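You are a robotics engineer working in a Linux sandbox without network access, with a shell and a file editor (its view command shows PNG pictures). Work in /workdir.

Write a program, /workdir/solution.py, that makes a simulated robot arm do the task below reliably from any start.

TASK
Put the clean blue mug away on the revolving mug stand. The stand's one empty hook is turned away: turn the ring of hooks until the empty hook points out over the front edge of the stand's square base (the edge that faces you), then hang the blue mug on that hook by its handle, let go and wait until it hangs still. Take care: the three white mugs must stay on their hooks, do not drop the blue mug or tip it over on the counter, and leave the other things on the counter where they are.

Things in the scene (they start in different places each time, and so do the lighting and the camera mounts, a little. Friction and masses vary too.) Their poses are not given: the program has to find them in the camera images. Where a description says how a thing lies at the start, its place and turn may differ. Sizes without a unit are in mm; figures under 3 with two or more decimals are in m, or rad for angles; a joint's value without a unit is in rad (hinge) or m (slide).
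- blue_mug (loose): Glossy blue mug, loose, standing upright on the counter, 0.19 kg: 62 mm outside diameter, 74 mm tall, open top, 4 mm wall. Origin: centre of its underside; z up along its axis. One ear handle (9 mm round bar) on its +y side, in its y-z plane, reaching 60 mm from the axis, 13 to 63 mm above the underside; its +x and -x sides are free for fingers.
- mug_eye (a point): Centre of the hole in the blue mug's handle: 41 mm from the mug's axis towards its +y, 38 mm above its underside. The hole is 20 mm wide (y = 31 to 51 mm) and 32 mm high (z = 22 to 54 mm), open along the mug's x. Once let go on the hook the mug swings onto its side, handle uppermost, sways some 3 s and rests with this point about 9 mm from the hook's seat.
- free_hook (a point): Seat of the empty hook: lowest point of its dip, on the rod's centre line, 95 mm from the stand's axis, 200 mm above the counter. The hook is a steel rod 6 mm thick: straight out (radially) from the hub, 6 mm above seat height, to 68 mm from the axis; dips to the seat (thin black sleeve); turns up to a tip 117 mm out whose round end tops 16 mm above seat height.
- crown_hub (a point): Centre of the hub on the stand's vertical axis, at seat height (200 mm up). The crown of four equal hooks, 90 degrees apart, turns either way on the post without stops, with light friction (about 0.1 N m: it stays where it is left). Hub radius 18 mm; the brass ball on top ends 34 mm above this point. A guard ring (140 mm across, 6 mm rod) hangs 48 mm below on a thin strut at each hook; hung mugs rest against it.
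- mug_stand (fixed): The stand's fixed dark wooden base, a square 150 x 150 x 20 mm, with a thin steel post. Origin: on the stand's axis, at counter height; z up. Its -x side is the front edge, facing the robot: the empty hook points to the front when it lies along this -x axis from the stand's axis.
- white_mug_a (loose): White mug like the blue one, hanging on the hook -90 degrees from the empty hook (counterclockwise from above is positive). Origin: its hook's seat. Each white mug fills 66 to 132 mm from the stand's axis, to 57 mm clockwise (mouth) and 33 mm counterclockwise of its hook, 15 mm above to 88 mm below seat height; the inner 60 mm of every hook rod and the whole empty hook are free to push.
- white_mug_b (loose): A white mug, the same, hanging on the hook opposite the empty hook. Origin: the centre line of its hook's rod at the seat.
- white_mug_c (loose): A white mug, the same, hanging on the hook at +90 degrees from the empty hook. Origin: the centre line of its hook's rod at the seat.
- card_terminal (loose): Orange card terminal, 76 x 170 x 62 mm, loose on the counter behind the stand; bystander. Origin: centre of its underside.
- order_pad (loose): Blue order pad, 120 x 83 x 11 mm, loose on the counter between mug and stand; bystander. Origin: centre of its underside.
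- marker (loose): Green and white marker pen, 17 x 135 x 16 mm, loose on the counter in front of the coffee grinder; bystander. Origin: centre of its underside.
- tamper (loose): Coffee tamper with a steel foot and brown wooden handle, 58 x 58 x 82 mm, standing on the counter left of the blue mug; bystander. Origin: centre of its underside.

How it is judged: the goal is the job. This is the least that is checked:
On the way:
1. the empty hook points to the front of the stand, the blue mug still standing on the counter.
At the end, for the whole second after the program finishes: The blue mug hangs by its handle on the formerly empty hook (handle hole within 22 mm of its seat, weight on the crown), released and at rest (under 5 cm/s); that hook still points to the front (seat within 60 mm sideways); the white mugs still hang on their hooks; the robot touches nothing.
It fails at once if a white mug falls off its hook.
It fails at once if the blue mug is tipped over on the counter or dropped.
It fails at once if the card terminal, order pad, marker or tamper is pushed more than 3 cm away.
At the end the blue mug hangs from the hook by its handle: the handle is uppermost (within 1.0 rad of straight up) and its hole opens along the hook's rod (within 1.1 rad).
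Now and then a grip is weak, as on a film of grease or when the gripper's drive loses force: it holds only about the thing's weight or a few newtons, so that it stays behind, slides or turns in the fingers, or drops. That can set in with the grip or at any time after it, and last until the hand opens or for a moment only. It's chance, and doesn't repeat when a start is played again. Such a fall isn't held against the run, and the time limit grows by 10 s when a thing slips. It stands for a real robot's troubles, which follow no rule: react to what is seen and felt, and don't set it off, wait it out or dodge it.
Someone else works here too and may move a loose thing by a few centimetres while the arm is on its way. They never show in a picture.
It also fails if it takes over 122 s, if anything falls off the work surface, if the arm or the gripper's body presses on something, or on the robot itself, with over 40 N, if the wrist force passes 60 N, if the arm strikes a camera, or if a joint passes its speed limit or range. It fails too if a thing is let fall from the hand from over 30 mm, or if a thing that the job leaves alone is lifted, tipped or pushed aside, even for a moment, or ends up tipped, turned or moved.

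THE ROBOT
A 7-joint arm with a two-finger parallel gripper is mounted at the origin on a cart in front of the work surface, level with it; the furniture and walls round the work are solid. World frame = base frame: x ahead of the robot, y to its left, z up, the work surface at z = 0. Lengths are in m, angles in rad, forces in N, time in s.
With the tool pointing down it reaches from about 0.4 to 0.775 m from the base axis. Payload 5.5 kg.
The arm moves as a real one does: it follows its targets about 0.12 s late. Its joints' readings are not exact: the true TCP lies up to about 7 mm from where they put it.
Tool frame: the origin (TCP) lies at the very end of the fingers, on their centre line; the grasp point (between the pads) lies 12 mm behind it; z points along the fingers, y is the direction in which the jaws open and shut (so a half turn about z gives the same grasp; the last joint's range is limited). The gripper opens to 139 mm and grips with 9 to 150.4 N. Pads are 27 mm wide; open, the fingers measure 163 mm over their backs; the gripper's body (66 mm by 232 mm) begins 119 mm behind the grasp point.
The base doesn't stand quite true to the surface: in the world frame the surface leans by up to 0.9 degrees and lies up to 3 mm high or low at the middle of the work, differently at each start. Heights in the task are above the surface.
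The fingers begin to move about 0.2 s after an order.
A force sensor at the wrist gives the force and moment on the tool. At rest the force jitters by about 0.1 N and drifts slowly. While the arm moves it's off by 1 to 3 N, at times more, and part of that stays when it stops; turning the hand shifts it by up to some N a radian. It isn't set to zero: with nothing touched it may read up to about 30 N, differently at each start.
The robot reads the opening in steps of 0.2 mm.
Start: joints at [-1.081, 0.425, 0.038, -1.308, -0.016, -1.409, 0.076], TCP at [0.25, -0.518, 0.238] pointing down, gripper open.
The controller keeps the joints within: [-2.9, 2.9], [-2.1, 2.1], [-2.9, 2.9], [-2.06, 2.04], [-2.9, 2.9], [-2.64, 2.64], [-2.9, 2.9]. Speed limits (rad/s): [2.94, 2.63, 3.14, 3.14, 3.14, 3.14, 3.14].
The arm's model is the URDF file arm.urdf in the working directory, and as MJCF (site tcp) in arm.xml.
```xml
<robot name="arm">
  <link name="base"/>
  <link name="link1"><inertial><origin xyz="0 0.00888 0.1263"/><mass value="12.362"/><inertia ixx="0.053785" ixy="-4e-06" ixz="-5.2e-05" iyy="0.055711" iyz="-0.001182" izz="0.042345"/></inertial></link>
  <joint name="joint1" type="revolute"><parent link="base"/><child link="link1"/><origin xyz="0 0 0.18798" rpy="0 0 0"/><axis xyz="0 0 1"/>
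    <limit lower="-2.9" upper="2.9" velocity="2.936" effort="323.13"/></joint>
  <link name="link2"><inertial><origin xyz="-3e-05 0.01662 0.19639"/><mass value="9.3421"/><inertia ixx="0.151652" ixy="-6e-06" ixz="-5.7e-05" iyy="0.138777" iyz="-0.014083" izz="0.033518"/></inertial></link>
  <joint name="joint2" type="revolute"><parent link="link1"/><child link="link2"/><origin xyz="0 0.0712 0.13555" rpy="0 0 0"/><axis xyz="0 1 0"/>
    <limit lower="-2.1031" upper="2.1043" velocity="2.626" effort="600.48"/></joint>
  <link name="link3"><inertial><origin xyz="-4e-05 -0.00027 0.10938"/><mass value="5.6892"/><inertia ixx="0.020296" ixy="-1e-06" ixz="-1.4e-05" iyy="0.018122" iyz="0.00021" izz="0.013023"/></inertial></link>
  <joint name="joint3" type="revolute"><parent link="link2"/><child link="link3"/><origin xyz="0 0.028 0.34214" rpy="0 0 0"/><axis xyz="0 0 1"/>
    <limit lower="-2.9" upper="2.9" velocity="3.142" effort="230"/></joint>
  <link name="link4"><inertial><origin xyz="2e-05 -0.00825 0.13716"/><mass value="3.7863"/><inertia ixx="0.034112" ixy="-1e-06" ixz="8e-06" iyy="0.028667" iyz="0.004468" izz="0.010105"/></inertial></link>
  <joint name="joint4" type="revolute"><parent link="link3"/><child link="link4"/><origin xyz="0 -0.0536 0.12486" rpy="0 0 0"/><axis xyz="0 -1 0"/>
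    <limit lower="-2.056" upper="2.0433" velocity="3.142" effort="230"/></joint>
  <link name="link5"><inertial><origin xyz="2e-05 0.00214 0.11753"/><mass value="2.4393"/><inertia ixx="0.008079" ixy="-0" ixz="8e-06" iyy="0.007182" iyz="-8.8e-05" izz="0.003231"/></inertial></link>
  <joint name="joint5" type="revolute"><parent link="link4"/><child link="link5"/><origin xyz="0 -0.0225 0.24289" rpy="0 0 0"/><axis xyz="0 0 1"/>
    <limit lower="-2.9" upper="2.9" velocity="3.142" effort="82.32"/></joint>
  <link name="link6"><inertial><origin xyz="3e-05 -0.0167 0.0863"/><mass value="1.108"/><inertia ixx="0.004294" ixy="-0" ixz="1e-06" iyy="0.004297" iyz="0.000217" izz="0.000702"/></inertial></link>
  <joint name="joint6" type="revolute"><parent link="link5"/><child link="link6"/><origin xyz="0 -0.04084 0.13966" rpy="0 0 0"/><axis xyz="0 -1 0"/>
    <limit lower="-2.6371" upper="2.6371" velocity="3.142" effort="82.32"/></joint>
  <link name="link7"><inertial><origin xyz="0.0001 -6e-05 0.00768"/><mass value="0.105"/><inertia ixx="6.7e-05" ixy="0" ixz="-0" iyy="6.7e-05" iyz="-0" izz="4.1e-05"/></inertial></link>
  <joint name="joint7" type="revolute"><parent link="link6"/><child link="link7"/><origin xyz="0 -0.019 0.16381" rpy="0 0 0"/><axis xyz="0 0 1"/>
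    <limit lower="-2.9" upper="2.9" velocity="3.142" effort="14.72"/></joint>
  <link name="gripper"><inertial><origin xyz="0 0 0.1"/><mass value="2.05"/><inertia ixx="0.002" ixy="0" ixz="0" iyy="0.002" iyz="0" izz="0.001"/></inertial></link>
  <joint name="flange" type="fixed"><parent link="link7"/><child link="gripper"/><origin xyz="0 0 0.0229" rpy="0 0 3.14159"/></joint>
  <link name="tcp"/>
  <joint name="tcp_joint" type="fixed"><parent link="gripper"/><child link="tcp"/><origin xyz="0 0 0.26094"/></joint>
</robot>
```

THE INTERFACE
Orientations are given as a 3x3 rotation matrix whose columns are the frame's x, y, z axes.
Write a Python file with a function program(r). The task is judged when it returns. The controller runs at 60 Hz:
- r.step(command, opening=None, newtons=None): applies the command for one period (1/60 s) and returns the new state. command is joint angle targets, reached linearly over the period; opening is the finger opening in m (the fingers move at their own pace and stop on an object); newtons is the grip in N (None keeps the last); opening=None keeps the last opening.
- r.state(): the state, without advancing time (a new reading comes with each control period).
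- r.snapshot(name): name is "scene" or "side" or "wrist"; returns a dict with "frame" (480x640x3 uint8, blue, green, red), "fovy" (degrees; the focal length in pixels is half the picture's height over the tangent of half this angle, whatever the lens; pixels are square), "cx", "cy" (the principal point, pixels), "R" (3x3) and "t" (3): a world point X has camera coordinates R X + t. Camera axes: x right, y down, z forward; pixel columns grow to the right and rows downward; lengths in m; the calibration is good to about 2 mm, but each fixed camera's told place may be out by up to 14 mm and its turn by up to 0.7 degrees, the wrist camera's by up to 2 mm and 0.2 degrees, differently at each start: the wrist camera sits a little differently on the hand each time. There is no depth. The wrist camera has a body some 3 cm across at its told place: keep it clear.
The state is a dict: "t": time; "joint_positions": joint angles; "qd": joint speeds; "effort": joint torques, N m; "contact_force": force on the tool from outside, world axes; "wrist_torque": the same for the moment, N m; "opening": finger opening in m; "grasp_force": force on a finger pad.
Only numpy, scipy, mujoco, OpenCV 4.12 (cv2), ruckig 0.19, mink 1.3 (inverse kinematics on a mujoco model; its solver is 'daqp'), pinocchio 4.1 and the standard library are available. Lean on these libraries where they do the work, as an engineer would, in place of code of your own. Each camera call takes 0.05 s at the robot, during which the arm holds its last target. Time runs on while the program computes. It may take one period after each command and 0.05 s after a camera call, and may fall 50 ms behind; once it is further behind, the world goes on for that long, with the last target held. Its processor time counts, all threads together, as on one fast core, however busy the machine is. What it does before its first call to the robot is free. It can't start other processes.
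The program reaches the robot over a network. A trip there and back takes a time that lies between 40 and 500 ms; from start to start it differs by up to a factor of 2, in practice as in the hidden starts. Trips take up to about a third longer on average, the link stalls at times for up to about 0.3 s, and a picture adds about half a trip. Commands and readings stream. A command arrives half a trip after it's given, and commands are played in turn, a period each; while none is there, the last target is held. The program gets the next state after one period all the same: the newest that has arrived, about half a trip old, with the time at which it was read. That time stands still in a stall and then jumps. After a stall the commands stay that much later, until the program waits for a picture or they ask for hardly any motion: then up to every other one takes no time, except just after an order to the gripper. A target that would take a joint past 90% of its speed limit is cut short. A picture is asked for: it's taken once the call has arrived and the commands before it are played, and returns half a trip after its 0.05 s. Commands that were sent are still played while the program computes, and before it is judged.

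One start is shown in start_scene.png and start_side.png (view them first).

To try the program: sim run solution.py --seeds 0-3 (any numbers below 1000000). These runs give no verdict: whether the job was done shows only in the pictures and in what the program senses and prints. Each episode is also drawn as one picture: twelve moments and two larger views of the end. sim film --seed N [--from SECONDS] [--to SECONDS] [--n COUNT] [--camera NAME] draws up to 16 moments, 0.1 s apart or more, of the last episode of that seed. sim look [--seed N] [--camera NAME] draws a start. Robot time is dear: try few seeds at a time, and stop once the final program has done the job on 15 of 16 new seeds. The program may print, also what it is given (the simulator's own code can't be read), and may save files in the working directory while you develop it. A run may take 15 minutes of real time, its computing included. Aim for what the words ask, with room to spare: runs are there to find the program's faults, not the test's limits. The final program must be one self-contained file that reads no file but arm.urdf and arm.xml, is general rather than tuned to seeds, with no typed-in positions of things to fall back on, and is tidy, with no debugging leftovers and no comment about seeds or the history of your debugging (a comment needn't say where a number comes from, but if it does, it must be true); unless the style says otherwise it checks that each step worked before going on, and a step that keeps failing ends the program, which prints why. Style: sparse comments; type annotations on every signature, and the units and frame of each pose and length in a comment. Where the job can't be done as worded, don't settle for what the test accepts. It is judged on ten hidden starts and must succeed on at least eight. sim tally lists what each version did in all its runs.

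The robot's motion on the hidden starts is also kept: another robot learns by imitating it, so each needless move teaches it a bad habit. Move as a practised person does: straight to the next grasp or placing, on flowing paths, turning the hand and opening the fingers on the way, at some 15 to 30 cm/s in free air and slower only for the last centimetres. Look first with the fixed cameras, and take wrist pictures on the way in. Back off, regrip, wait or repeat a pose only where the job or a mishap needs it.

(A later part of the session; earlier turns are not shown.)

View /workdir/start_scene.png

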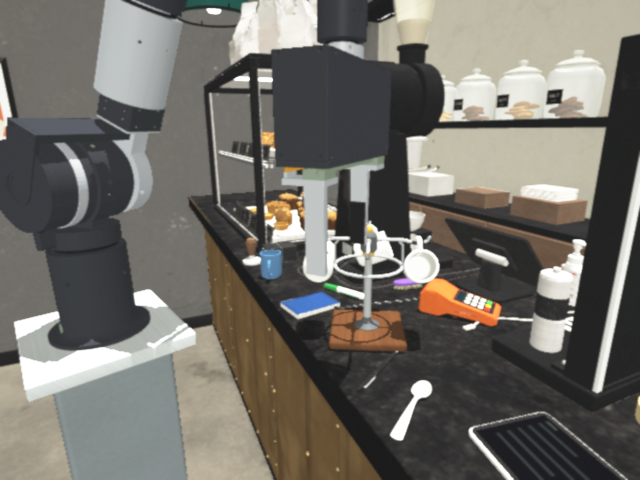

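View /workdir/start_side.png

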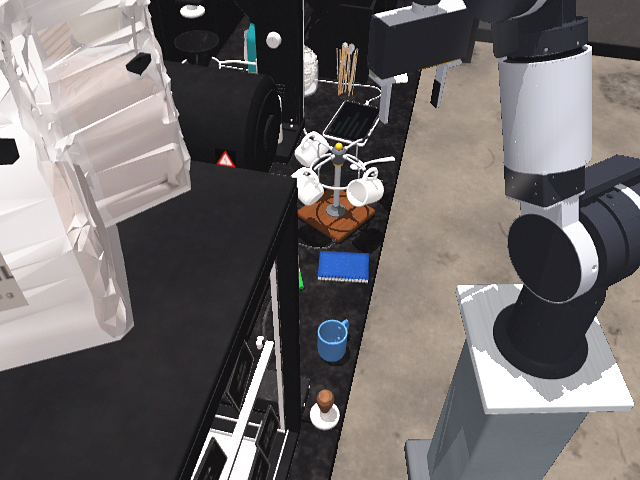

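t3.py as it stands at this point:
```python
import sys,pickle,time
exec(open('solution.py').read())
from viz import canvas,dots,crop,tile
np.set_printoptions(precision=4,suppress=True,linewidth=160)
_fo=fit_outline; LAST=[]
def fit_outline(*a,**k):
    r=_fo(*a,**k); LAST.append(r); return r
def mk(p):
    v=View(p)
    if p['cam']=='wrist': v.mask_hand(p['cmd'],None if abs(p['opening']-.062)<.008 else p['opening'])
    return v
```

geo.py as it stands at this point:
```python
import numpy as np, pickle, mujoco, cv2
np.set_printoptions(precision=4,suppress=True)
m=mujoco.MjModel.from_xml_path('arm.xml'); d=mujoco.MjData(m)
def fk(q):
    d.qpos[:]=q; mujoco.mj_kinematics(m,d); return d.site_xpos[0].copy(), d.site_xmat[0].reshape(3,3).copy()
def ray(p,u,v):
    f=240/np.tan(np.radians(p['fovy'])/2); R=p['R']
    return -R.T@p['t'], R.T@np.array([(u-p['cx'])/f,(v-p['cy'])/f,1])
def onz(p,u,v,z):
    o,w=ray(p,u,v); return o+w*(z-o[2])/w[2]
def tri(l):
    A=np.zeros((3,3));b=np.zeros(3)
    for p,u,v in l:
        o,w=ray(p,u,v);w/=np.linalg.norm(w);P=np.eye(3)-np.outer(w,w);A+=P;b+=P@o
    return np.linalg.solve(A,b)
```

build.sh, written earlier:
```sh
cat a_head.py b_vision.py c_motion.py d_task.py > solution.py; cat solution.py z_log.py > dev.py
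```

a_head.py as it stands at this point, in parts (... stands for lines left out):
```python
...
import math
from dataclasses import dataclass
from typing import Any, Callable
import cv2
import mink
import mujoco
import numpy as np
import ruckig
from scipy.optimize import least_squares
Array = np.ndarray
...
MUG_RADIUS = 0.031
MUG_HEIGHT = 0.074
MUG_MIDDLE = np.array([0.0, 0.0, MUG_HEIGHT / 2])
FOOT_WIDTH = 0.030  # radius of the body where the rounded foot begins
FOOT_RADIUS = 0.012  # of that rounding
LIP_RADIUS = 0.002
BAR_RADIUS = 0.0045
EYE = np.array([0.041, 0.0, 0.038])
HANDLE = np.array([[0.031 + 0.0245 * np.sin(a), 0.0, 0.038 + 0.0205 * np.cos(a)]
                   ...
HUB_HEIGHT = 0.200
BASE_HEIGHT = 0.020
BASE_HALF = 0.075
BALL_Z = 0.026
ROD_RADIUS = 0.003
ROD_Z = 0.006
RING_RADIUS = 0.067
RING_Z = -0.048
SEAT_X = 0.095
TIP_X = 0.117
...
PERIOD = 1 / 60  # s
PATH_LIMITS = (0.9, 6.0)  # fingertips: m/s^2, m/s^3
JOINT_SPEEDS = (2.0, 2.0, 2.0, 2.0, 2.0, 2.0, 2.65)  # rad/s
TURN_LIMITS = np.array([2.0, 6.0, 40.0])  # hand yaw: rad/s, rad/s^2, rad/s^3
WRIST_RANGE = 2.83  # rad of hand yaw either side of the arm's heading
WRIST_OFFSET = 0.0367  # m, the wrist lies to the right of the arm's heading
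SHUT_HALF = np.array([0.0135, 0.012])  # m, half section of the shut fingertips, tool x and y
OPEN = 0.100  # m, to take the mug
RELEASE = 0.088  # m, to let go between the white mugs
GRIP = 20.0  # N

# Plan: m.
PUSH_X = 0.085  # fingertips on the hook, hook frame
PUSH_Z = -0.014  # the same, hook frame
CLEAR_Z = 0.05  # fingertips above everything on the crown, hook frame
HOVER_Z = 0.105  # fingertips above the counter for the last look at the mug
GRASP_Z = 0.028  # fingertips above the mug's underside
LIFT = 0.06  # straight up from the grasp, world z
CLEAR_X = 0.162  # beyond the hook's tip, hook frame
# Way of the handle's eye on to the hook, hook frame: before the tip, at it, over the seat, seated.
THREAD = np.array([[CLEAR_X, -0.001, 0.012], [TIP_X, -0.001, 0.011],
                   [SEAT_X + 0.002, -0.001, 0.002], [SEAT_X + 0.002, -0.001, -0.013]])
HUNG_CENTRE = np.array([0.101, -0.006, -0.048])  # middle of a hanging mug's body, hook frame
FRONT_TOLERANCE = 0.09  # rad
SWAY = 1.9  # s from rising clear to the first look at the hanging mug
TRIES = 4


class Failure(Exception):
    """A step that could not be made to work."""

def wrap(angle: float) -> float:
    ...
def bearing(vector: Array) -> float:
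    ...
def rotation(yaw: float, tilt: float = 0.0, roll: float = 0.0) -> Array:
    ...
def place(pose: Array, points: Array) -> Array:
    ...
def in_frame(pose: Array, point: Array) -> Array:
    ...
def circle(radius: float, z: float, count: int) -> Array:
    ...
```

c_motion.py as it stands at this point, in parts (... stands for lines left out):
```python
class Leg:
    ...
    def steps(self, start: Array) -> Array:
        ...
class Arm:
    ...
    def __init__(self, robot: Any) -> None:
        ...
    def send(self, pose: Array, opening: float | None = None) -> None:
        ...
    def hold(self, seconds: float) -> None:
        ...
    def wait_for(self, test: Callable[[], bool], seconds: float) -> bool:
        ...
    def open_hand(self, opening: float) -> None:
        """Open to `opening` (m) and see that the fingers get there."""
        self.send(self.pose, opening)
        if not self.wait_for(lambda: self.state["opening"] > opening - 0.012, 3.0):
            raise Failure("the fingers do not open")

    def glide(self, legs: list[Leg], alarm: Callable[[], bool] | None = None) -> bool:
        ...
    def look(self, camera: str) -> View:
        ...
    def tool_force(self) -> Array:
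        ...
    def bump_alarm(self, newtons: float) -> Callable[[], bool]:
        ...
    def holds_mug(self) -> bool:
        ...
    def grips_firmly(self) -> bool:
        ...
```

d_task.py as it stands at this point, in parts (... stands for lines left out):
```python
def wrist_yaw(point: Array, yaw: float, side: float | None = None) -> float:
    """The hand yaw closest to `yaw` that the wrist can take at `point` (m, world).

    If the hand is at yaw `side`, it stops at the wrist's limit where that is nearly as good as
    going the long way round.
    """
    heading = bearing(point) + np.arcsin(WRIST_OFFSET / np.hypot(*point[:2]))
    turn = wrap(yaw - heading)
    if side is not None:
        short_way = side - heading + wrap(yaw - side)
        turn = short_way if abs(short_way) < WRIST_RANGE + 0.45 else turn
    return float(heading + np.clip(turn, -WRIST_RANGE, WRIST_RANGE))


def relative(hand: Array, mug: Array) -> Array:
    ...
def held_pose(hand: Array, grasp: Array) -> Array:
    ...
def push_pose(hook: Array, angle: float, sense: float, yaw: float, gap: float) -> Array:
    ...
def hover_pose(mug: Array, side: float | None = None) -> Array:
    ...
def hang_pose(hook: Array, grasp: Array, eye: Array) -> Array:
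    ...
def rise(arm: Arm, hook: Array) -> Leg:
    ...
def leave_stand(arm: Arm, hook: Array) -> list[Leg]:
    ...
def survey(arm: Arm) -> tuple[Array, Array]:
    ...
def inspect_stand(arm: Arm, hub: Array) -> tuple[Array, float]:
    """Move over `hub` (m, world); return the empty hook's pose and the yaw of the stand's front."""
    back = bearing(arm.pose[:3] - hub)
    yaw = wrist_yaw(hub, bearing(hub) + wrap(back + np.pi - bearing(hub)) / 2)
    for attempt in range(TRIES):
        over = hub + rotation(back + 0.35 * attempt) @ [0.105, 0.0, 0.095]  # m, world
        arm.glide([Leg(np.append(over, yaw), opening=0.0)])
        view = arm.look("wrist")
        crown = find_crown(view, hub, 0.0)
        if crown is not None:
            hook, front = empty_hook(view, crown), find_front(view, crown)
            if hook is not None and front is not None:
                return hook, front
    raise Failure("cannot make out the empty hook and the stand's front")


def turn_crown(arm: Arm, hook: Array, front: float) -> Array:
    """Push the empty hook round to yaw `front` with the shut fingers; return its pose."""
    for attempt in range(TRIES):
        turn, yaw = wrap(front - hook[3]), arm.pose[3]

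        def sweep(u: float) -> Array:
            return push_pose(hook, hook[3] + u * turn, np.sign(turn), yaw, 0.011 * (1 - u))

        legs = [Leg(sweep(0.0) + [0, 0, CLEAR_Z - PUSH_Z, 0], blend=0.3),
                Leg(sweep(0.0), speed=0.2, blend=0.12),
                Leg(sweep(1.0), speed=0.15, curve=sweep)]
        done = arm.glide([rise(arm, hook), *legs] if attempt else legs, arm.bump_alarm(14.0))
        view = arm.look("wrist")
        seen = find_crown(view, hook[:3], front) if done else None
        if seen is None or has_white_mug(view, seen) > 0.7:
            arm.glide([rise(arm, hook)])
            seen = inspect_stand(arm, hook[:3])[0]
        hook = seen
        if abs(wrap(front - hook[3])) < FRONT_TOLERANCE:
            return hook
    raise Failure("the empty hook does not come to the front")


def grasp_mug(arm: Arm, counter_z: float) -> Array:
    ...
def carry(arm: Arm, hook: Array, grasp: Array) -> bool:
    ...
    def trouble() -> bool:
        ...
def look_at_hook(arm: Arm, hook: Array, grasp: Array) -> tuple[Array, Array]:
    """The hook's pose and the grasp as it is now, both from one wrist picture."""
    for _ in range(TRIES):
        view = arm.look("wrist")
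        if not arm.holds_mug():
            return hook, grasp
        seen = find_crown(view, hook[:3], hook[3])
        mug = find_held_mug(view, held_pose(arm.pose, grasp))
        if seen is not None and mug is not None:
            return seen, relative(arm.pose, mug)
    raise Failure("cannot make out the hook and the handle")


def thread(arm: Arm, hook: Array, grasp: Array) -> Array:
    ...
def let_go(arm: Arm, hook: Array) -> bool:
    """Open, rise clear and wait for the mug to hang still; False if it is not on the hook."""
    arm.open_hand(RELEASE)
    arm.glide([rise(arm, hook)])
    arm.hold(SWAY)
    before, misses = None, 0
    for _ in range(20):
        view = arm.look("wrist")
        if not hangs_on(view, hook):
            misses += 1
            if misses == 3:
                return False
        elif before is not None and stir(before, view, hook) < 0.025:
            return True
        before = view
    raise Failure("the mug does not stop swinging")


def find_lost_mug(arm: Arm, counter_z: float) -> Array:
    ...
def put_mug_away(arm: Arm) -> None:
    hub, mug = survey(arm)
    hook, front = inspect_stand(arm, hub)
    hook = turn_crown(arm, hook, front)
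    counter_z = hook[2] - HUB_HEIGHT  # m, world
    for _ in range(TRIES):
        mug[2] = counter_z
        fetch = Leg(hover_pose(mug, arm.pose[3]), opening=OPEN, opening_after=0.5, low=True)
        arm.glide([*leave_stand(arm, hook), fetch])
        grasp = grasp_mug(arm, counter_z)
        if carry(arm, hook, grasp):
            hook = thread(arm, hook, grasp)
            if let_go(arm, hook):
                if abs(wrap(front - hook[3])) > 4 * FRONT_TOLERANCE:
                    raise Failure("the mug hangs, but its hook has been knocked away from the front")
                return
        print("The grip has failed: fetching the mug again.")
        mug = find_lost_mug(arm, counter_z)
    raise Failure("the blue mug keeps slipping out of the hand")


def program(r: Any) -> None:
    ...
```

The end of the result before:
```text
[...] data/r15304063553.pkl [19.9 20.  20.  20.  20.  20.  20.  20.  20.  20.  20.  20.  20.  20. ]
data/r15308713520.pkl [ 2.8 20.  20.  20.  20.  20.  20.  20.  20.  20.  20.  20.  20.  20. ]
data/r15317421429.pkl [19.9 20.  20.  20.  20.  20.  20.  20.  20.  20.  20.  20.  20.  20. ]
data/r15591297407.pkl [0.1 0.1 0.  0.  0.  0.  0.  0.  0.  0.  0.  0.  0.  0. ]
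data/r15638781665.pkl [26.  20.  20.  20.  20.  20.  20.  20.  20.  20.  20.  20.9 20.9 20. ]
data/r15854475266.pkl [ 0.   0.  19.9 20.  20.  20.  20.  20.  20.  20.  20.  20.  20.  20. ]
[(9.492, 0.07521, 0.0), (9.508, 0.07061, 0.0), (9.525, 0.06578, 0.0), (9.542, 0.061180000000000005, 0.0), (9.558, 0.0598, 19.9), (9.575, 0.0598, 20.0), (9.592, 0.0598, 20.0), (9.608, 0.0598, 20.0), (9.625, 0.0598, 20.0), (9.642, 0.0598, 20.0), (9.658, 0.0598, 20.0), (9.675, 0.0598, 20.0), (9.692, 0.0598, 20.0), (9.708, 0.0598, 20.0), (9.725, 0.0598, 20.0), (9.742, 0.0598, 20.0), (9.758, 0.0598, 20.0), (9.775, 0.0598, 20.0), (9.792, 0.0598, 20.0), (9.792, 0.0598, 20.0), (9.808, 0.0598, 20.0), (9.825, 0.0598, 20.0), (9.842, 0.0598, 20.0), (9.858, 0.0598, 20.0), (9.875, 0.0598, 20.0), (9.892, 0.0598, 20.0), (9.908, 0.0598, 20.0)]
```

```bash
cd /workdir; sim run solution.py --seeds 106-110 | grep -v drawn;  sim run solution.py --seeds 111-115 | grep -v drawn; python - <<'E'
import cv2,glob,numpy as np
ims=[]
for s in range(100,116):
    f=sorted(glob.glob(f'pics/film_*_{s}.png'))[0];im=cv2.imread(f)
    a=np.hstack([im[675:985,40:440],im[775:1085,840:1020]]);a=(255*(a/255.)**.7).astype('uint8');cv2.putText(a,str(s),(5,300),0,.8,(0,255,255),2);ims.append(cv2.resize(a,None,fx=.82,fy=.82))
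cv2.imwrite('m.png',np.vstack([np.hstack(ims[i:i+4]) for i in range(0,16,4)]))
E
sim tally solution.py
```

View /workdir/m.png

```text
seed 106: ran (20.52 s)
  peaks (forces smoothed over 0.04 s; joint_speed as a share of its limit): {'wrist_N': 5.41, 'joint_speed': 0.52}
  printed:
    The blue mug hangs still on the front hook.
seed 107: ran (21.33 s)
  peaks (forces smoothed over 0.04 s; joint_speed as a share of its limit): {'wrist_N': 3.79, 'joint_speed': 0.72}
  printed:
    The blue mug hangs still on the front hook.
seed 108: ran (21.08 s)
  peaks (forces smoothed over 0.04 s; joint_speed as a share of its limit): {'wrist_N': 4.13, 'joint_speed': 0.58}; upsets: ['blue_mug was moved 27 mm at 6.7 s']
  printed:
    The blue mug hangs still on the front hook.
seed 109: ran (23.34 s)
  peaks (forces smoothed over 0.04 s; joint_speed as a share of its limit): {'wrist_N': 4.12, 'joint_speed': 0.57}
  printed:
    The blue mug hangs still on the front hook.
seed 110: ran (21.22 s)
  peaks (forces smoothed over 0.04 s; joint_speed as a share of its limit): {'wrist_N': 4.41, 'joint_speed': 0.52}
  printed:
    The blue mug hangs still on the front hook.
5 run
seed 111: ran (22.67 s)
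  peaks (forces smoothed over 0.04 s; joint_speed as a share of its limit): {'wrist_N': 5.37, 'joint_speed': 0.53}
  printed:
    The blue mug hangs still on the front hook.
seed 112: stopped at 13.45 s: the force at the wrist passed 60 N (13.45 s)
  peaks (forces smoothed over 0.04 s; joint_speed as a share of its limit): {'wrist_N': 97.05, 'joint_speed': 0.79}
seed 113: ran (22.2 s)
  peaks (forces smoothed over 0.04 s; joint_speed as a share of its limit): {'wrist_N': 4.05, 'joint_speed': 0.69}
  printed:
    The blue mug hangs still on the front hook.
seed 114: ran (19.67 s, 0.12 s of it while the program computed)
  peaks (forces smoothed over 0.04 s; joint_speed as a share of its limit): {'wrist_N': 4.71, 'joint_speed': 0.48}
  printed:
    The blue mug hangs still on the front hook.
seed 115: ran (27.61 s, 0.12 s of it while the program computed)
  peaks (forces smoothed over 0.04 s; joint_speed as a share of its limit): {'wrist_N': 5.95, 'joint_speed': 0.61}
  printed:
    The blue mug hangs still on the front hook.
5 run
version 1, probe.py: 1 runs, on seeds 0; peak wrist force 0 N, highest fall 0 mm, largest shift of a thing to be left alone 0 mm
version 2, probe2.py: 3 runs, on seeds 1-3; peak wrist force 2 N, highest fall 0 mm, largest shift of a thing to be left alone 0 mm
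version 3, dev.py: 1 runs, on seeds 1; peak wrist force 4 N, highest fall 6 mm, largest shift of a thing to be left alone 0 mm
version 4, dev.py: 4 runs, on seeds 2-5; peak wrist force 4 N, highest fall 7 mm, largest shift of a thing to be left alone 0 mm
version 5, dev.py: 6 runs, on seeds 6-11; peak wrist force 13 N, highest fall 8 mm, largest shift of a thing to be left alone 0 mm
version 6, dev.py: 8 runs, on seeds 12-19; peak wrist force 6 N, highest fall 8 mm, largest shift of a thing to be left alone 0 mm
version 7, fa.py: 1 runs, on seeds 20; peak wrist force 4 N, highest fall 7 mm, largest shift of a thing to be left alone 0 mm
version 8, fb.py: 1 runs, on seeds 14; peak wrist force 42 N, highest fall 4 mm, largest shift of a thing to be left alone 0 mm
version 9, solution.py as it stands: 16 runs, on seeds 100-115; peak wrist force 97 N, highest fall 9 mm, largest shift of a thing to be left alone 0 mm
version 10, dev.py: 1 runs, on seeds 105; peak wrist force 5 N, highest fall 7 mm, largest shift of a thing to be left alone 0 mm
```

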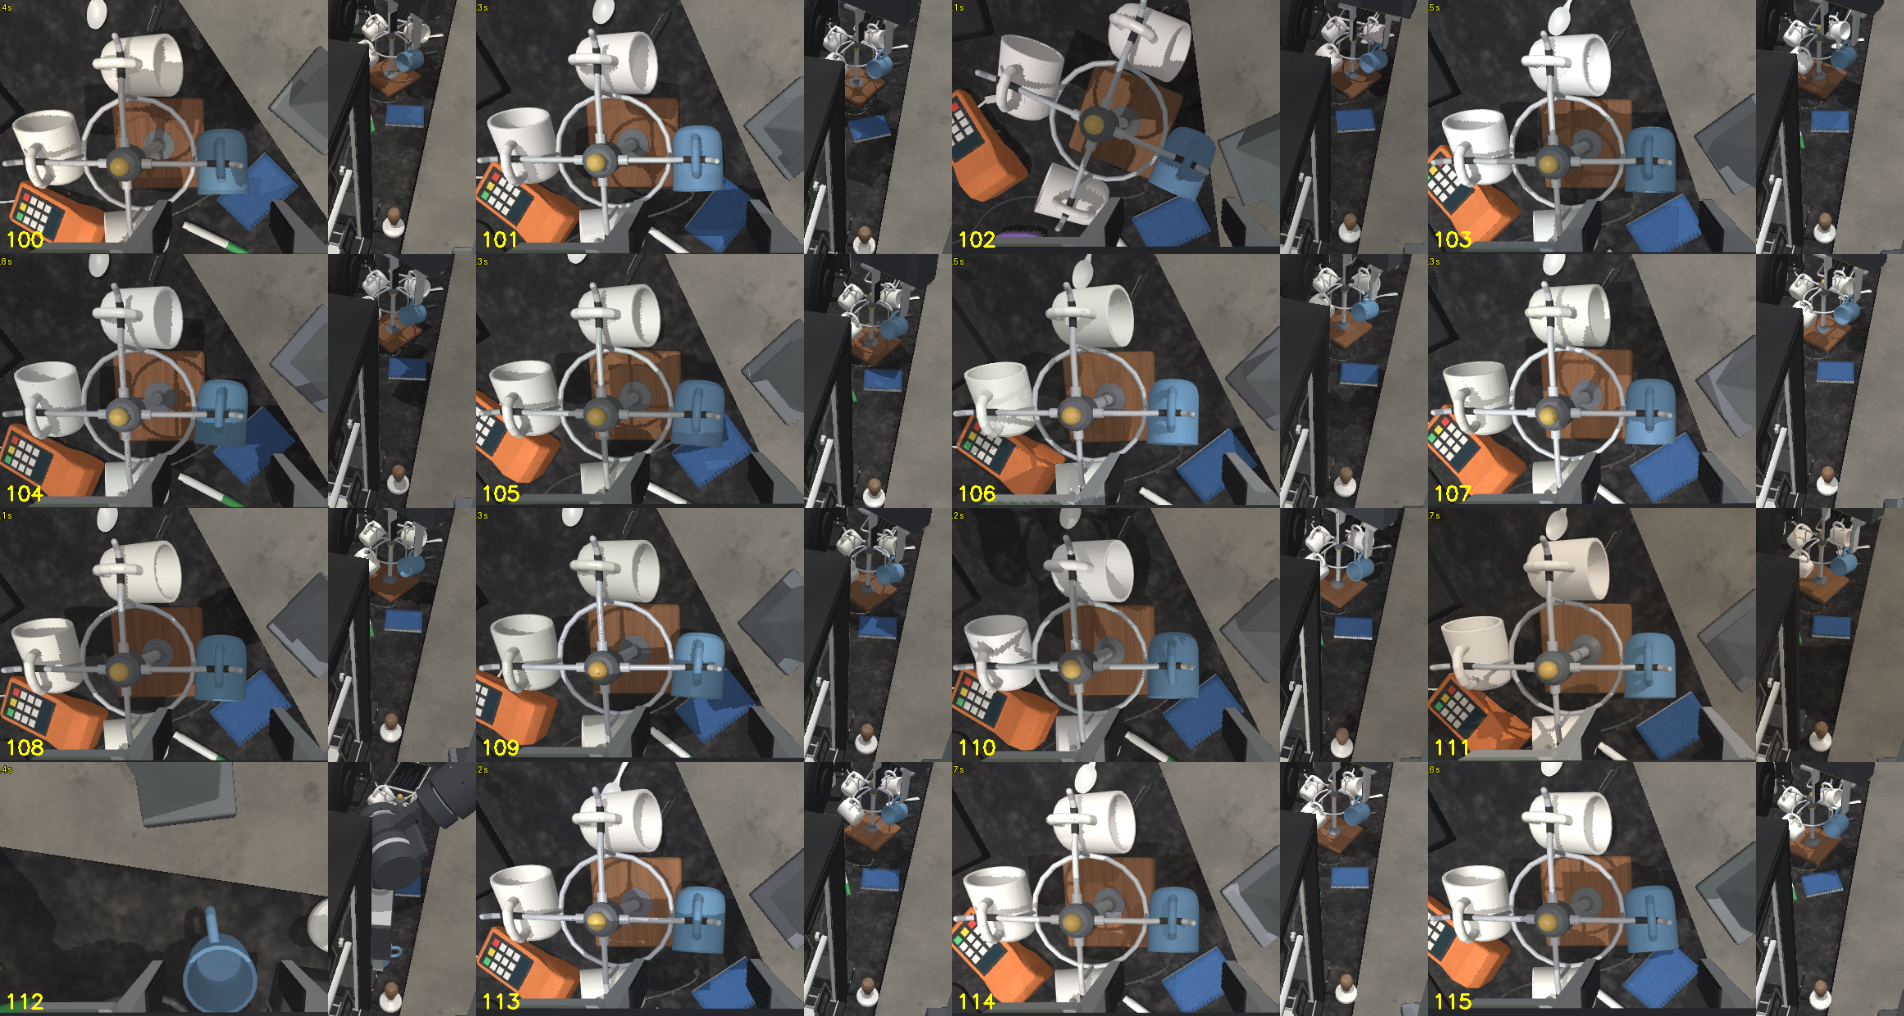

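```bash
cd /workdir; sim film --seed 112 --from 7.5 --to 13.45 --n 16 --camera wrist; sim film --seed 115 --from 4 --to 24 --n 16 --camera wrist;  ls pics | grep 112
```

View /workdir/pics/part_3_112.png

View /workdir/pics/part_4_115.png

```text
picture: /workdir/pics/part_3_112.png
picture: /workdir/pics/part_4_115.png
film_42_112.png
part_3_112.png
```

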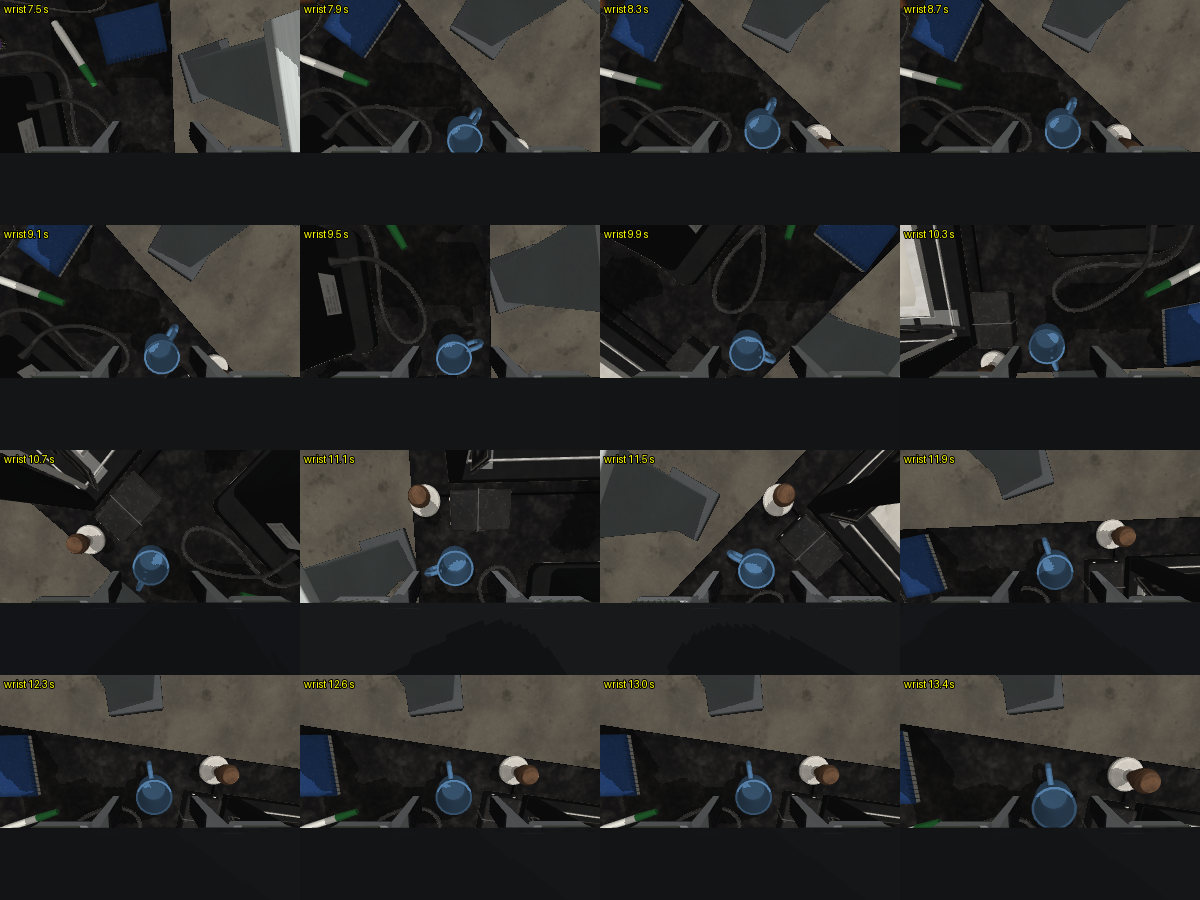

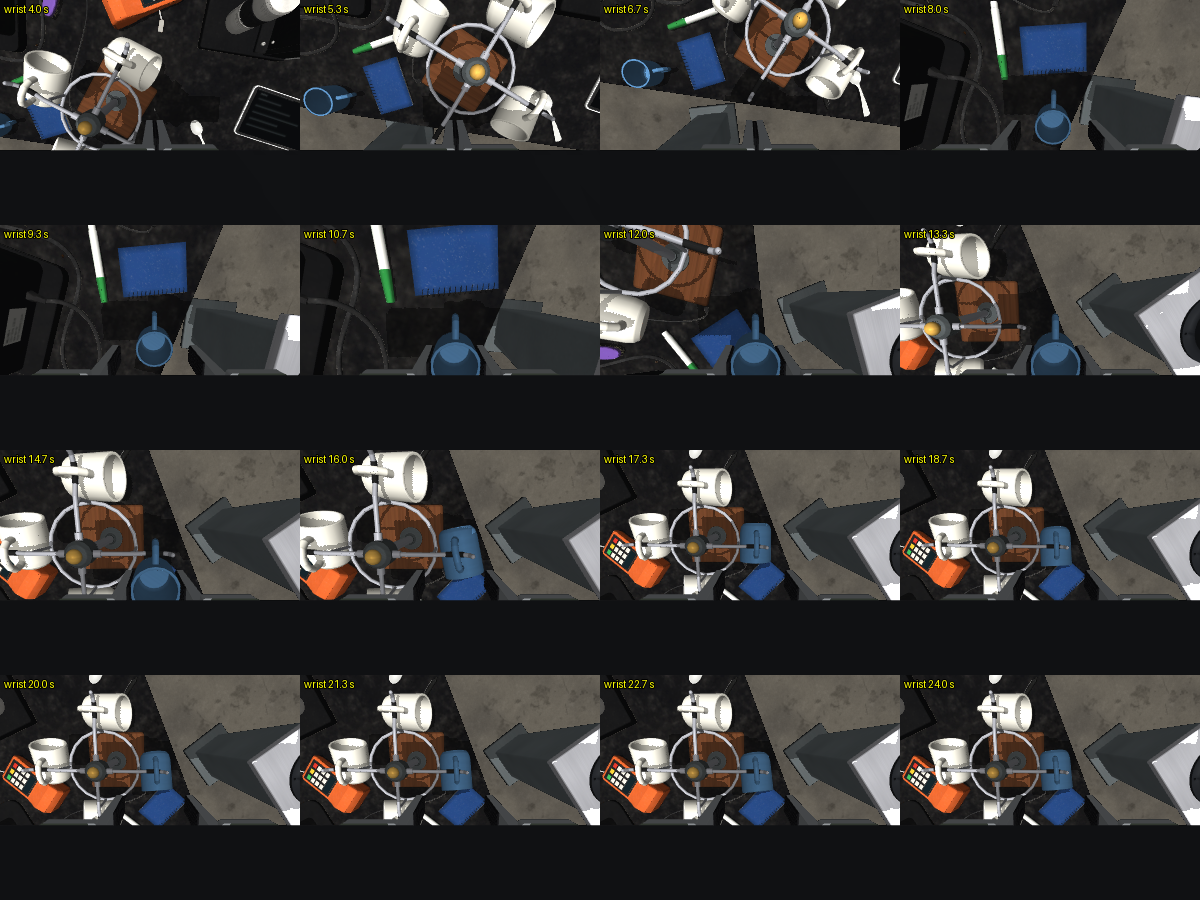

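```bash
cd /workdir; python - <<'E'
from t3 import *
import glob
g=lambda im:(255*(im/255.)**.55).astype('uint8')
a=g(cv2.resize(cv2.imread('pics/film_42_112.png')[675:1125,:600],(640,480)))
D=[pickle.load(open(f,'rb')) for f in sorted(glob.glob('data/v*.pkl'))]
V=pickle.load(open('data/r14684394364.pkl','rb'))['views'];W=pickle.load(open('data/r15854475266.pkl','rb'))['views']
cv2.imwrite('m.png',tile([a,D[0]['mug']['frame'],D[2]['mug']['frame'],V[3]['frame'],W[3]['frame'],g(D[0]['scene']['frame'])],3))
E
```

View /workdir/m.png

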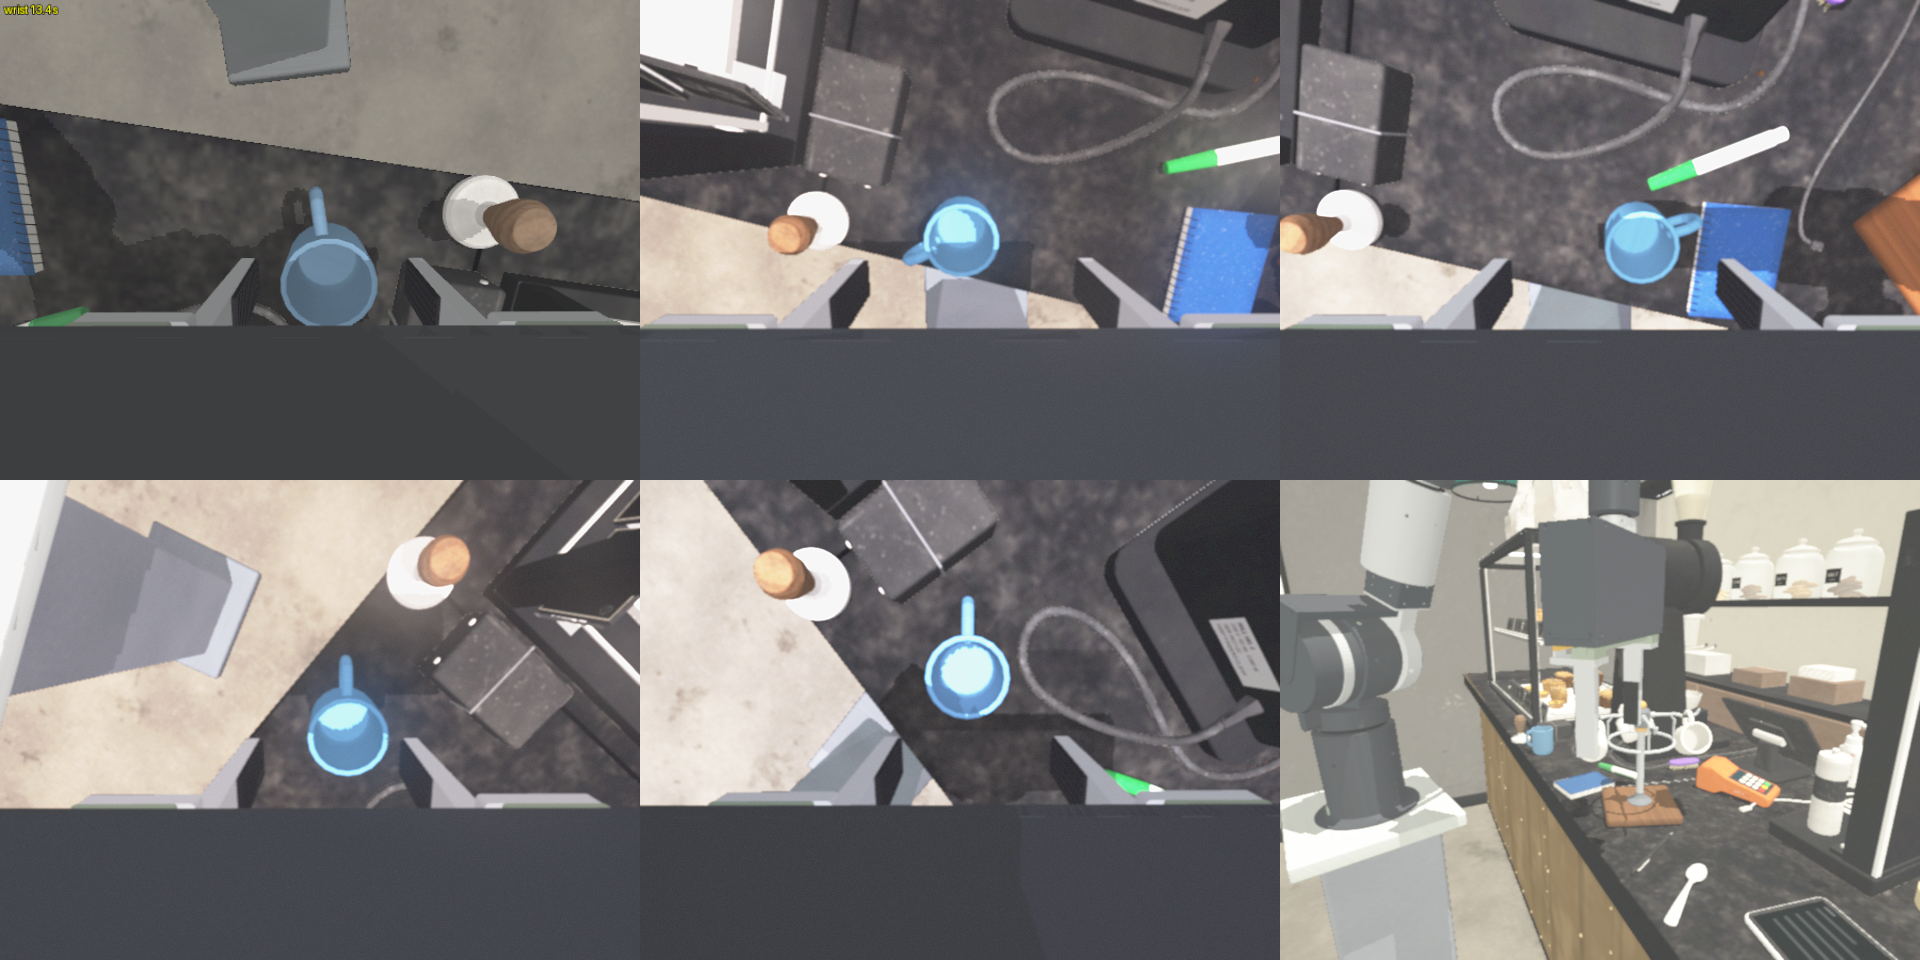

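```bash
cd /workdir; python - <<'E'
from geo import *
import glob
D=[pickle.load(open(f,'rb')) for f in sorted(glob.glob('data/v*.pkl'))]
V=pickle.load(open('data/r14684394364.pkl','rb'))['views'][3];W=pickle.load(open('data/r15854475266.pkl','rb'))['views'][3]
a,b=D[0]['mug'],D[2]['mug']
print('near corner',tri([(a,884-640,185),(b,1377-1280,186),(W,899-640,601-480)]))
print('far corner',tri([(a,903-640,66),(b,1386-1280,67),(W,995-640,521-480)]))
print('band',tri([(a,895-640,137),(b,1379-1280,133),(W,941-640,568-480),(V,473,711-480)]))
E
sim run dev.py --seeds 115; python - <<'E'
from t3 import *
import glob,os
V=pickle.load(open(max(glob.glob('data/r*.pkl'),key=os.path.getmtime),'rb'))['views']
h=find_crown(mk(V[5]),find_stand(mk(V[0])),2.4)
print([(round(V[i]['time'],1),round(stir(mk(V[i-1]),mk(V[i]),h),3),hangs_on(mk(V[i]),h)) for i in range(7,len(V))])
E
```

```text
near corner [0.5107 0.1156 0.0522]
far corner [0.6045 0.0969 0.0464]
band [0.5517 0.1059 0.0548]
seed 115: ran (27.61 s, 0.12 s of it while the program computed)
  peaks (forces smoothed over 0.04 s; joint_speed as a share of its limit): {'wrist_N': 5.95, 'joint_speed': 0.61}
  printed:
     front 2.4904662330524547
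     t 12.6 hook [ 0.4543 -0.3994  0.2006  2.4795] grasp [ 0.0013 -0.0005 -0.0279 -0.0032  0.0041] eye [0.1626 0.0016 0.0105]
     t 14.9 hook [ 0.4539 -0.3987  0.1995  2.4828] grasp [ 0.0015 -0.0005 -0.0244 -0.0099 -0.0005] eye [ 0.0965 -0.0009 -0.0082]
    The blue mug hangs still on the front hook.
    data/r16104376709.pkl [0.4, 2.3, 5.6, 8.4, 12.6, 14.9, 19.2, 19.9, 20.6, 21.5, 22.2, 23.1, 23.9, 24.7, 25.4, 26.1]
seed 115 drawn, picture: /workdir/pics/film_43_115.png
1 run
[(19.9, 0.06, True), (20.6, 0.196, True), (21.5, 0.222, True), (22.2, 0.09, True), (23.1, 0.039, True), (23.9, 0.037, True), (24.7, 0.06, True), (25.4, 0.056, True), (26.1, 0.008, True)]
```

```bash
cd /workdir; python - <<'E'
def sub(f,pairs):
    s=open(f).read()
    for a,b in pairs:
        assert a in s,(f,a); s=s.replace(a,b)
    open(f,'w').write(s)
sub('a_head.py',[("OPEN = 0.100  # m, to take the mug","OPEN = 0.080  # m, to take the mug: narrow, as other things may stand close to it"),("SWAY = 1.9","SWAY = 1.6")])
sub('c_motion.py',[("opening - 0.012","opening - 0.006")])
sub('d_task.py',[("WRIST_RANGE + 0.45","WRIST_RANGE + 0.55"),
("    for _ in range(TRIES):\n        mug[2] = counter_z\n        fetch = Leg(hover_pose(mug, arm.pose[3]), opening=OPEN, opening_after=0.5, low=True)\n        arm.glide([*leave_stand(arm, hook), fetch])",
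 "    for attempt in range(TRIES):\n        mug[2] = counter_z\n        over = hover_pose(mug, arm.pose[3] if attempt else None)\n        arm.glide([*leave_stand(arm, hook), Leg(over, opening=OPEN, opening_after=0.5, low=True)])"),
('''    before, misses = None, 0
    for _ in range(20):
''','''    views, misses = [], 0
    for _ in range(40):
'''),
('''        elif before is not None and stir(before, view, hook) < 0.025:
            return True
        before = view
''','''        elif len(views) == 2 and all(stir(before, view, hook) < 0.04 for before in views):
            return True
        views = [*views[-1:], view]
''')])
E
cat >> z_log.py <<'E'
_gm0=grasp_mug
def grasp_mug(arm,cz):
    g=_gm0(arm,cz); print(' grasped at',arm.pose,g); return g
E
sh build.sh; python clear.py; for s in 112 18 10; do sim run dev.py --seeds $s | grep -v drawn; done
```

```text
exit rod,white,head | carry rod,white,head | -qd, -ikerr, -t, -t
[[ 0.023  0.064  0.028  0.015  0.063  0.021 -2.574 -0.    -2.667 -3.65 ]
 [ 0.025  0.083  0.034  0.025  0.073  0.032 -2.487 -0.    -2.535 -3.426]
 [ 0.033  0.095  0.049  0.026  0.085  0.055 -1.743 -0.    -2.283 -2.15 ]]
seed 112: ran (24.72 s, 0.05 s of it while the program computed)
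  peaks (forces smoothed over 0.04 s; joint_speed as a share of its limit): {'wrist_N': 3.84, 'joint_speed': 0.57}
  printed:
     front 2.2565516231844556
     grasped at [0.4993 0.0626 0.0222 3.0277] [ 0.      0.     -0.028   0.1533  0.    ]
     t 14.8 hook [ 0.4246 -0.3826  0.2006  2.2483] grasp [ 0.0015 -0.0019 -0.0243  0.167   0.0194] eye [0.1613 0.0061 0.014 ]
     t 17.1 hook [ 0.4247 -0.3822  0.199   2.2497] grasp [ 0.0009 -0.002  -0.0228  0.1534  0.031 ] eye [ 0.0973 -0.001  -0.0104]
    The blue mug hangs still on the front hook.
    data/r16177942989.pkl [0.4, 2.2, 5.2, 8.6, 14.8, 17.1, 20.9, 21.6, 22.4, 23.1]
1 run
seed 18: ran (22.71 s, 0.05 s of it while the program computed)
  peaks (forces smoothed over 0.04 s; joint_speed as a share of its limit): {'wrist_N': 3.93, 'joint_speed': 0.56}; upsets: ['blue_mug was moved 35 mm at 7.0 s']
  printed:
     front 2.270551841355958
     grasped at [ 0.4734 -0.0215  0.0343  2.2014] [ 0.     0.    -0.028  0.     0.   ]
     t 13.7 hook [ 0.4379 -0.3918  0.2042  2.2873] grasp [-0.0019 -0.001  -0.0325  0.0038  0.0395] eye [0.1628 0.004  0.0043]
     t 15.8 hook [ 0.4381 -0.3911  0.2024  2.2911] grasp [-0.0013 -0.001  -0.0322 -0.0081  0.0351] eye [ 0.097  -0.0003 -0.0107]
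    The blue mug hangs still on the front hook.
    data/r16214517296.pkl [0.4, 2.1, 5.4, 8.1, 13.7, 15.8, 19.4, 20.0, 20.6, 21.2]
1 run
seed 10: ran (21.29 s)
  peaks (forces smoothed over 0.04 s; joint_speed as a share of its limit): {'wrist_N': 4.69, 'joint_speed': 0.71}
  printed:
     front 2.2868285469514653
     grasped at [ 0.4984  0.0482  0.0293 -2.6602] [-0.    -0.    -0.028 -0.188 -0.   ]
     t 13.1 hook [ 0.4691 -0.4238  0.2016  2.3016] grasp [ 0.0004  0.0006 -0.0267 -0.1807  0.0131] eye [0.164  0.0048 0.0115]
     t 15.3 hook [ 0.4686 -0.4233  0.2005  2.3014] grasp [ 0.0013  0.0008 -0.0256 -0.1763  0.0082] eye [ 0.0958 -0.0003 -0.0105]
    The blue mug hangs still on the front hook.
    data/r16243648798.pkl [0.3, 2.0, 5.5, 8.6, 13.1, 15.3, 18.8, 19.3, 19.8]
1 run
```

```bash
cd /workdir; for r in 200-203 204-207 208-211 212-215; do sim run solution.py --seeds $r | grep -v -e drawn -e printed: | sed 's/(forces smoothed.*limit)//'; done; python - <<'E'
import cv2,glob,numpy as np
ims=[]
for s in range(200,216):
    f=sorted(glob.glob(f'pics/film_*_{s}.png'))[0];im=cv2.imread(f)
    a=np.hstack([im[675:985,40:440],im[775:1085,840:1020]]);a=(255*(a/255.)**.7).astype('uint8');cv2.putText(a,str(s),(5,300),0,.8,(0,255,255),2);ims.append(cv2.resize(a,None,fx=.82,fy=.82))
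cv2.imwrite('m.png',np.vstack([np.hstack(ims[i:i+4]) for i in range(0,16,4)]))
E
sim tally | tail -3
```

View /workdir/m.png

```text
seed 200: ran (23.17 s)
  peaks : {'wrist_N': 4.37, 'joint_speed': 0.58}
    The blue mug hangs still on the front hook.
seed 201: ran (22.27 s)
  peaks : {'wrist_N': 5.23, 'joint_speed': 0.57}
    The blue mug hangs still on the front hook.
seed 202: ran (21.69 s)
  peaks : {'wrist_N': 4.05, 'joint_speed': 0.53}
    The blue mug hangs still on the front hook.
seed 203: ran (21.92 s)
  peaks : {'wrist_N': 5.22, 'joint_speed': 0.56}; upsets: ['blue_mug was moved 23 mm at 6.9 s']
    The blue mug hangs still on the front hook.
4 run
seed 204: ran (20.5 s)
  peaks : {'wrist_N': 4.3, 'joint_speed': 0.55}
    The blue mug hangs still on the front hook.
seed 205: ran (22.71 s)
  peaks : {'wrist_N': 8.91, 'joint_speed': 0.59}; upsets: ['blue_mug was moved 21 mm at 6.4 s']
    The blue mug hangs still on the front hook.
seed 206: ran (20.63 s)
  peaks : {'wrist_N': 4.25, 'joint_speed': 0.53}; upsets: ['blue_mug was moved 22 mm at 7.5 s']
    The blue mug hangs still on the front hook.
seed 207: ran (20.79 s)
  peaks : {'wrist_N': 4.99, 'joint_speed': 0.48}; upsets: ['blue_mug was moved 16 mm at 6.7 s']
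    The blue mug hangs still on the front hook.
4 run
seed 208: ran (22.47 s)
  peaks : {'wrist_N': 5.43, 'joint_speed': 0.39}
    The blue mug hangs still on the front hook.
seed 209: ran (21.95 s)
  peaks : {'wrist_N': 4.97, 'joint_speed': 0.47}
    The blue mug hangs still on the front hook.
seed 210: ran (23.37 s)
  peaks : {'wrist_N': 3.77, 'joint_speed': 0.54}; upsets: ['blue_mug was moved 23 mm at 7.8 s']
    The blue mug hangs still on the front hook.
seed 211: ran (22.44 s)
  peaks : {'wrist_N': 5.89, 'joint_speed': 0.51}; upsets: ['blue_mug was moved 22 mm at 7.1 s']
    The blue mug hangs still on the front hook.
4 run
seed 212: ran (22.12 s)
  peaks : {'wrist_N': 4.8, 'joint_speed': 0.57}
    The blue mug hangs still on the front hook.
seed 213: ran (21.27 s)
  peaks : {'wrist_N': 4.06, 'joint_speed': 0.55}
    The blue mug hangs still on the front hook.
seed 214: ran (20.61 s, 0.09 s of it while the program computed)
  peaks : {'wrist_N': 3.66, 'joint_speed': 0.59}; upsets: ['blue_mug was moved 24 mm at 6.3 s']
    The blue mug hangs still on the front hook.
seed 215: ran (21.62 s)
  peaks : {'wrist_N': 4.72, 'joint_speed': 0.49}; upsets: ['blue_mug was moved 25 mm at 6.8 s']
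    The blue mug hangs still on the front hook.
4 run
version 10, dev.py: 2 runs, on seeds 105,115; peak wrist force 6 N, highest fall 7 mm, largest shift of a thing to be left alone 0 mm
version 11, dev.py: 3 runs, on seeds 10,18,112; peak wrist force 5 N, highest fall 8 mm, largest shift of a thing to be left alone 0 mm
version 12, solution.py as it stands: 16 runs, on seeds 200-215; peak wrist force 9 N, highest fall 9 mm, largest shift of a thing to be left alone 0 mm
```

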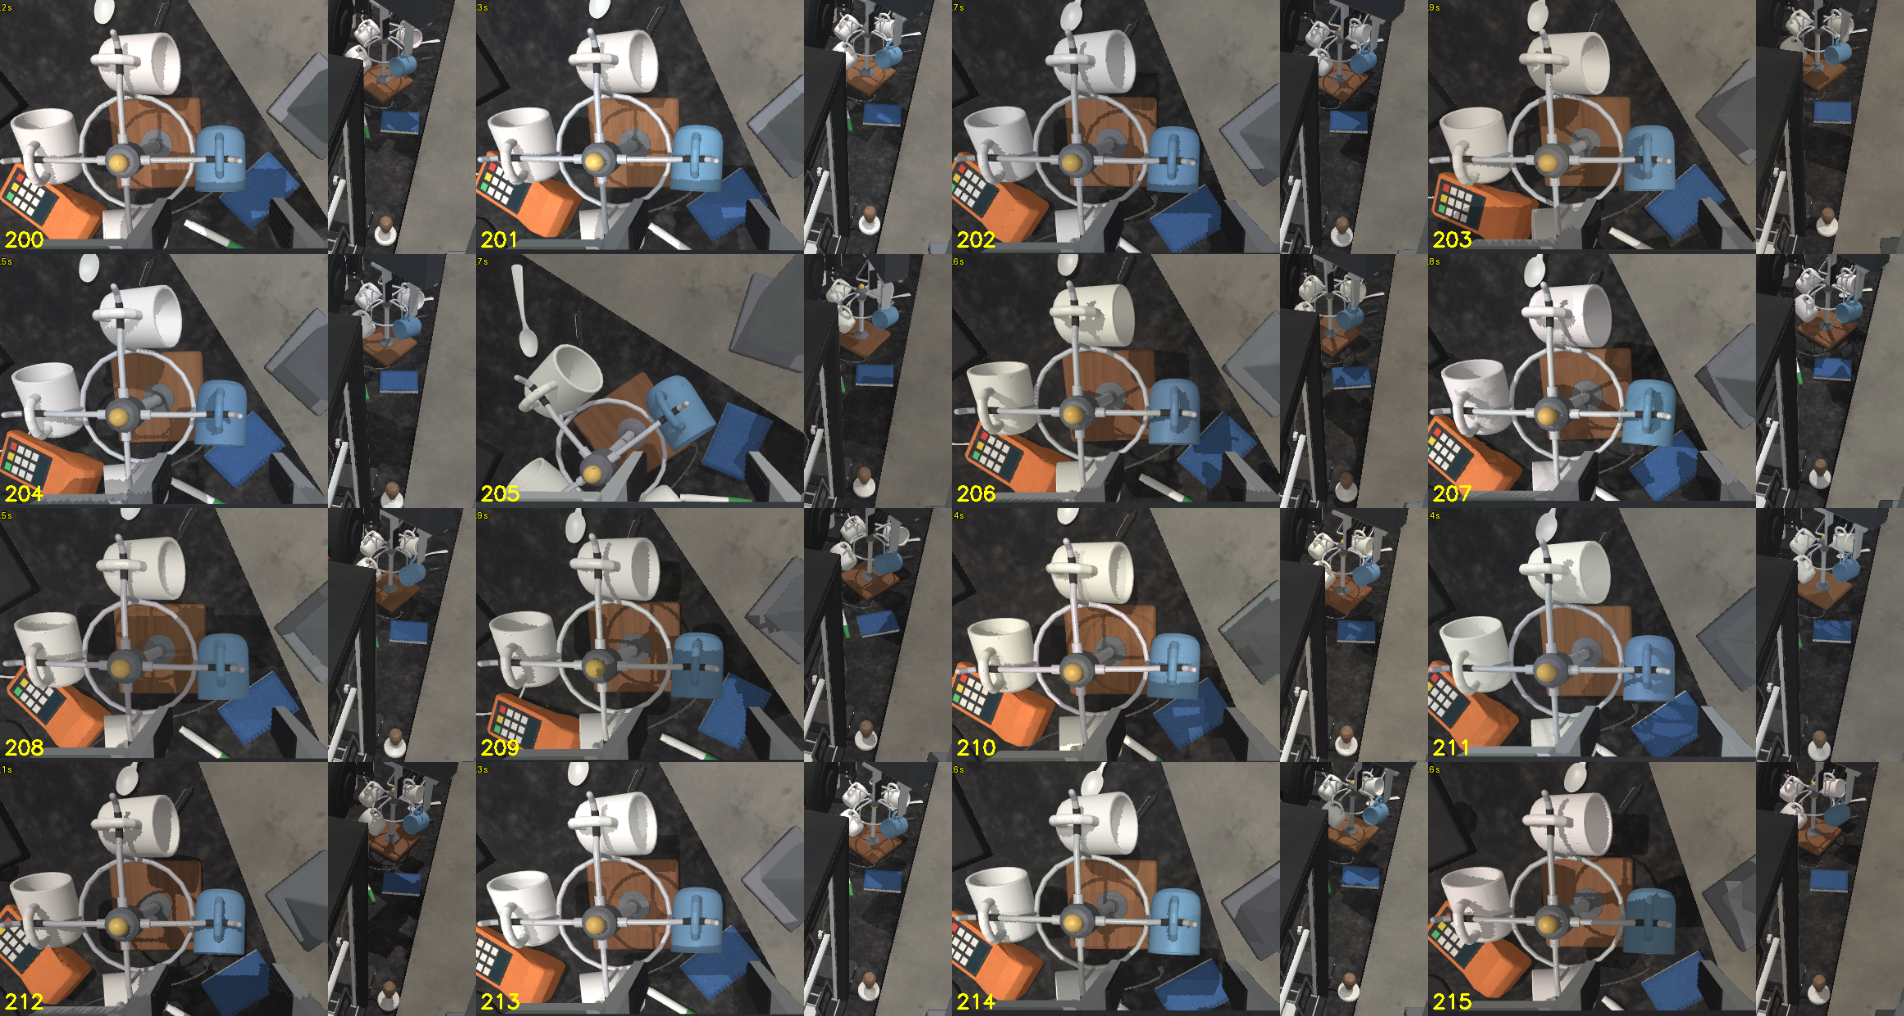

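```bash
cd /workdir; mkdir -p dev && mv a_head.py b_vision.py c_motion.py d_task.py z_log.py build.sh t*.py f[ab].py dev.py probe*.py p_* m*.png geo.py viz.py clear.py o.txt data looks dev/; rm -rf __pycache__; grep -n -i -e 'print(' -e seed -e DBG -e pickle -e 'open(' solution.py; wc -l solution.py; ls; sim tally solution.py | tail -1
```

```text
737:        print("No firm hold on the mug: trying again.")
795:                print("The handle has missed the hook: backing out.")
852:        print("The grip has failed: fetching the mug again.")
861:        print(f"Stopped: {reason}.")
863:        print("The blue mug hangs still on the front hook.")
863 solution.py
arm.urdf
arm.xml
dev
pics
solution.py
start_scene.png
start_side.png
version 12, solution.py as it stands: 16 runs, on seeds 200-215; peak wrist force 9 N, highest fall 9 mm, largest shift of a thing to be left alone 0 mm
```

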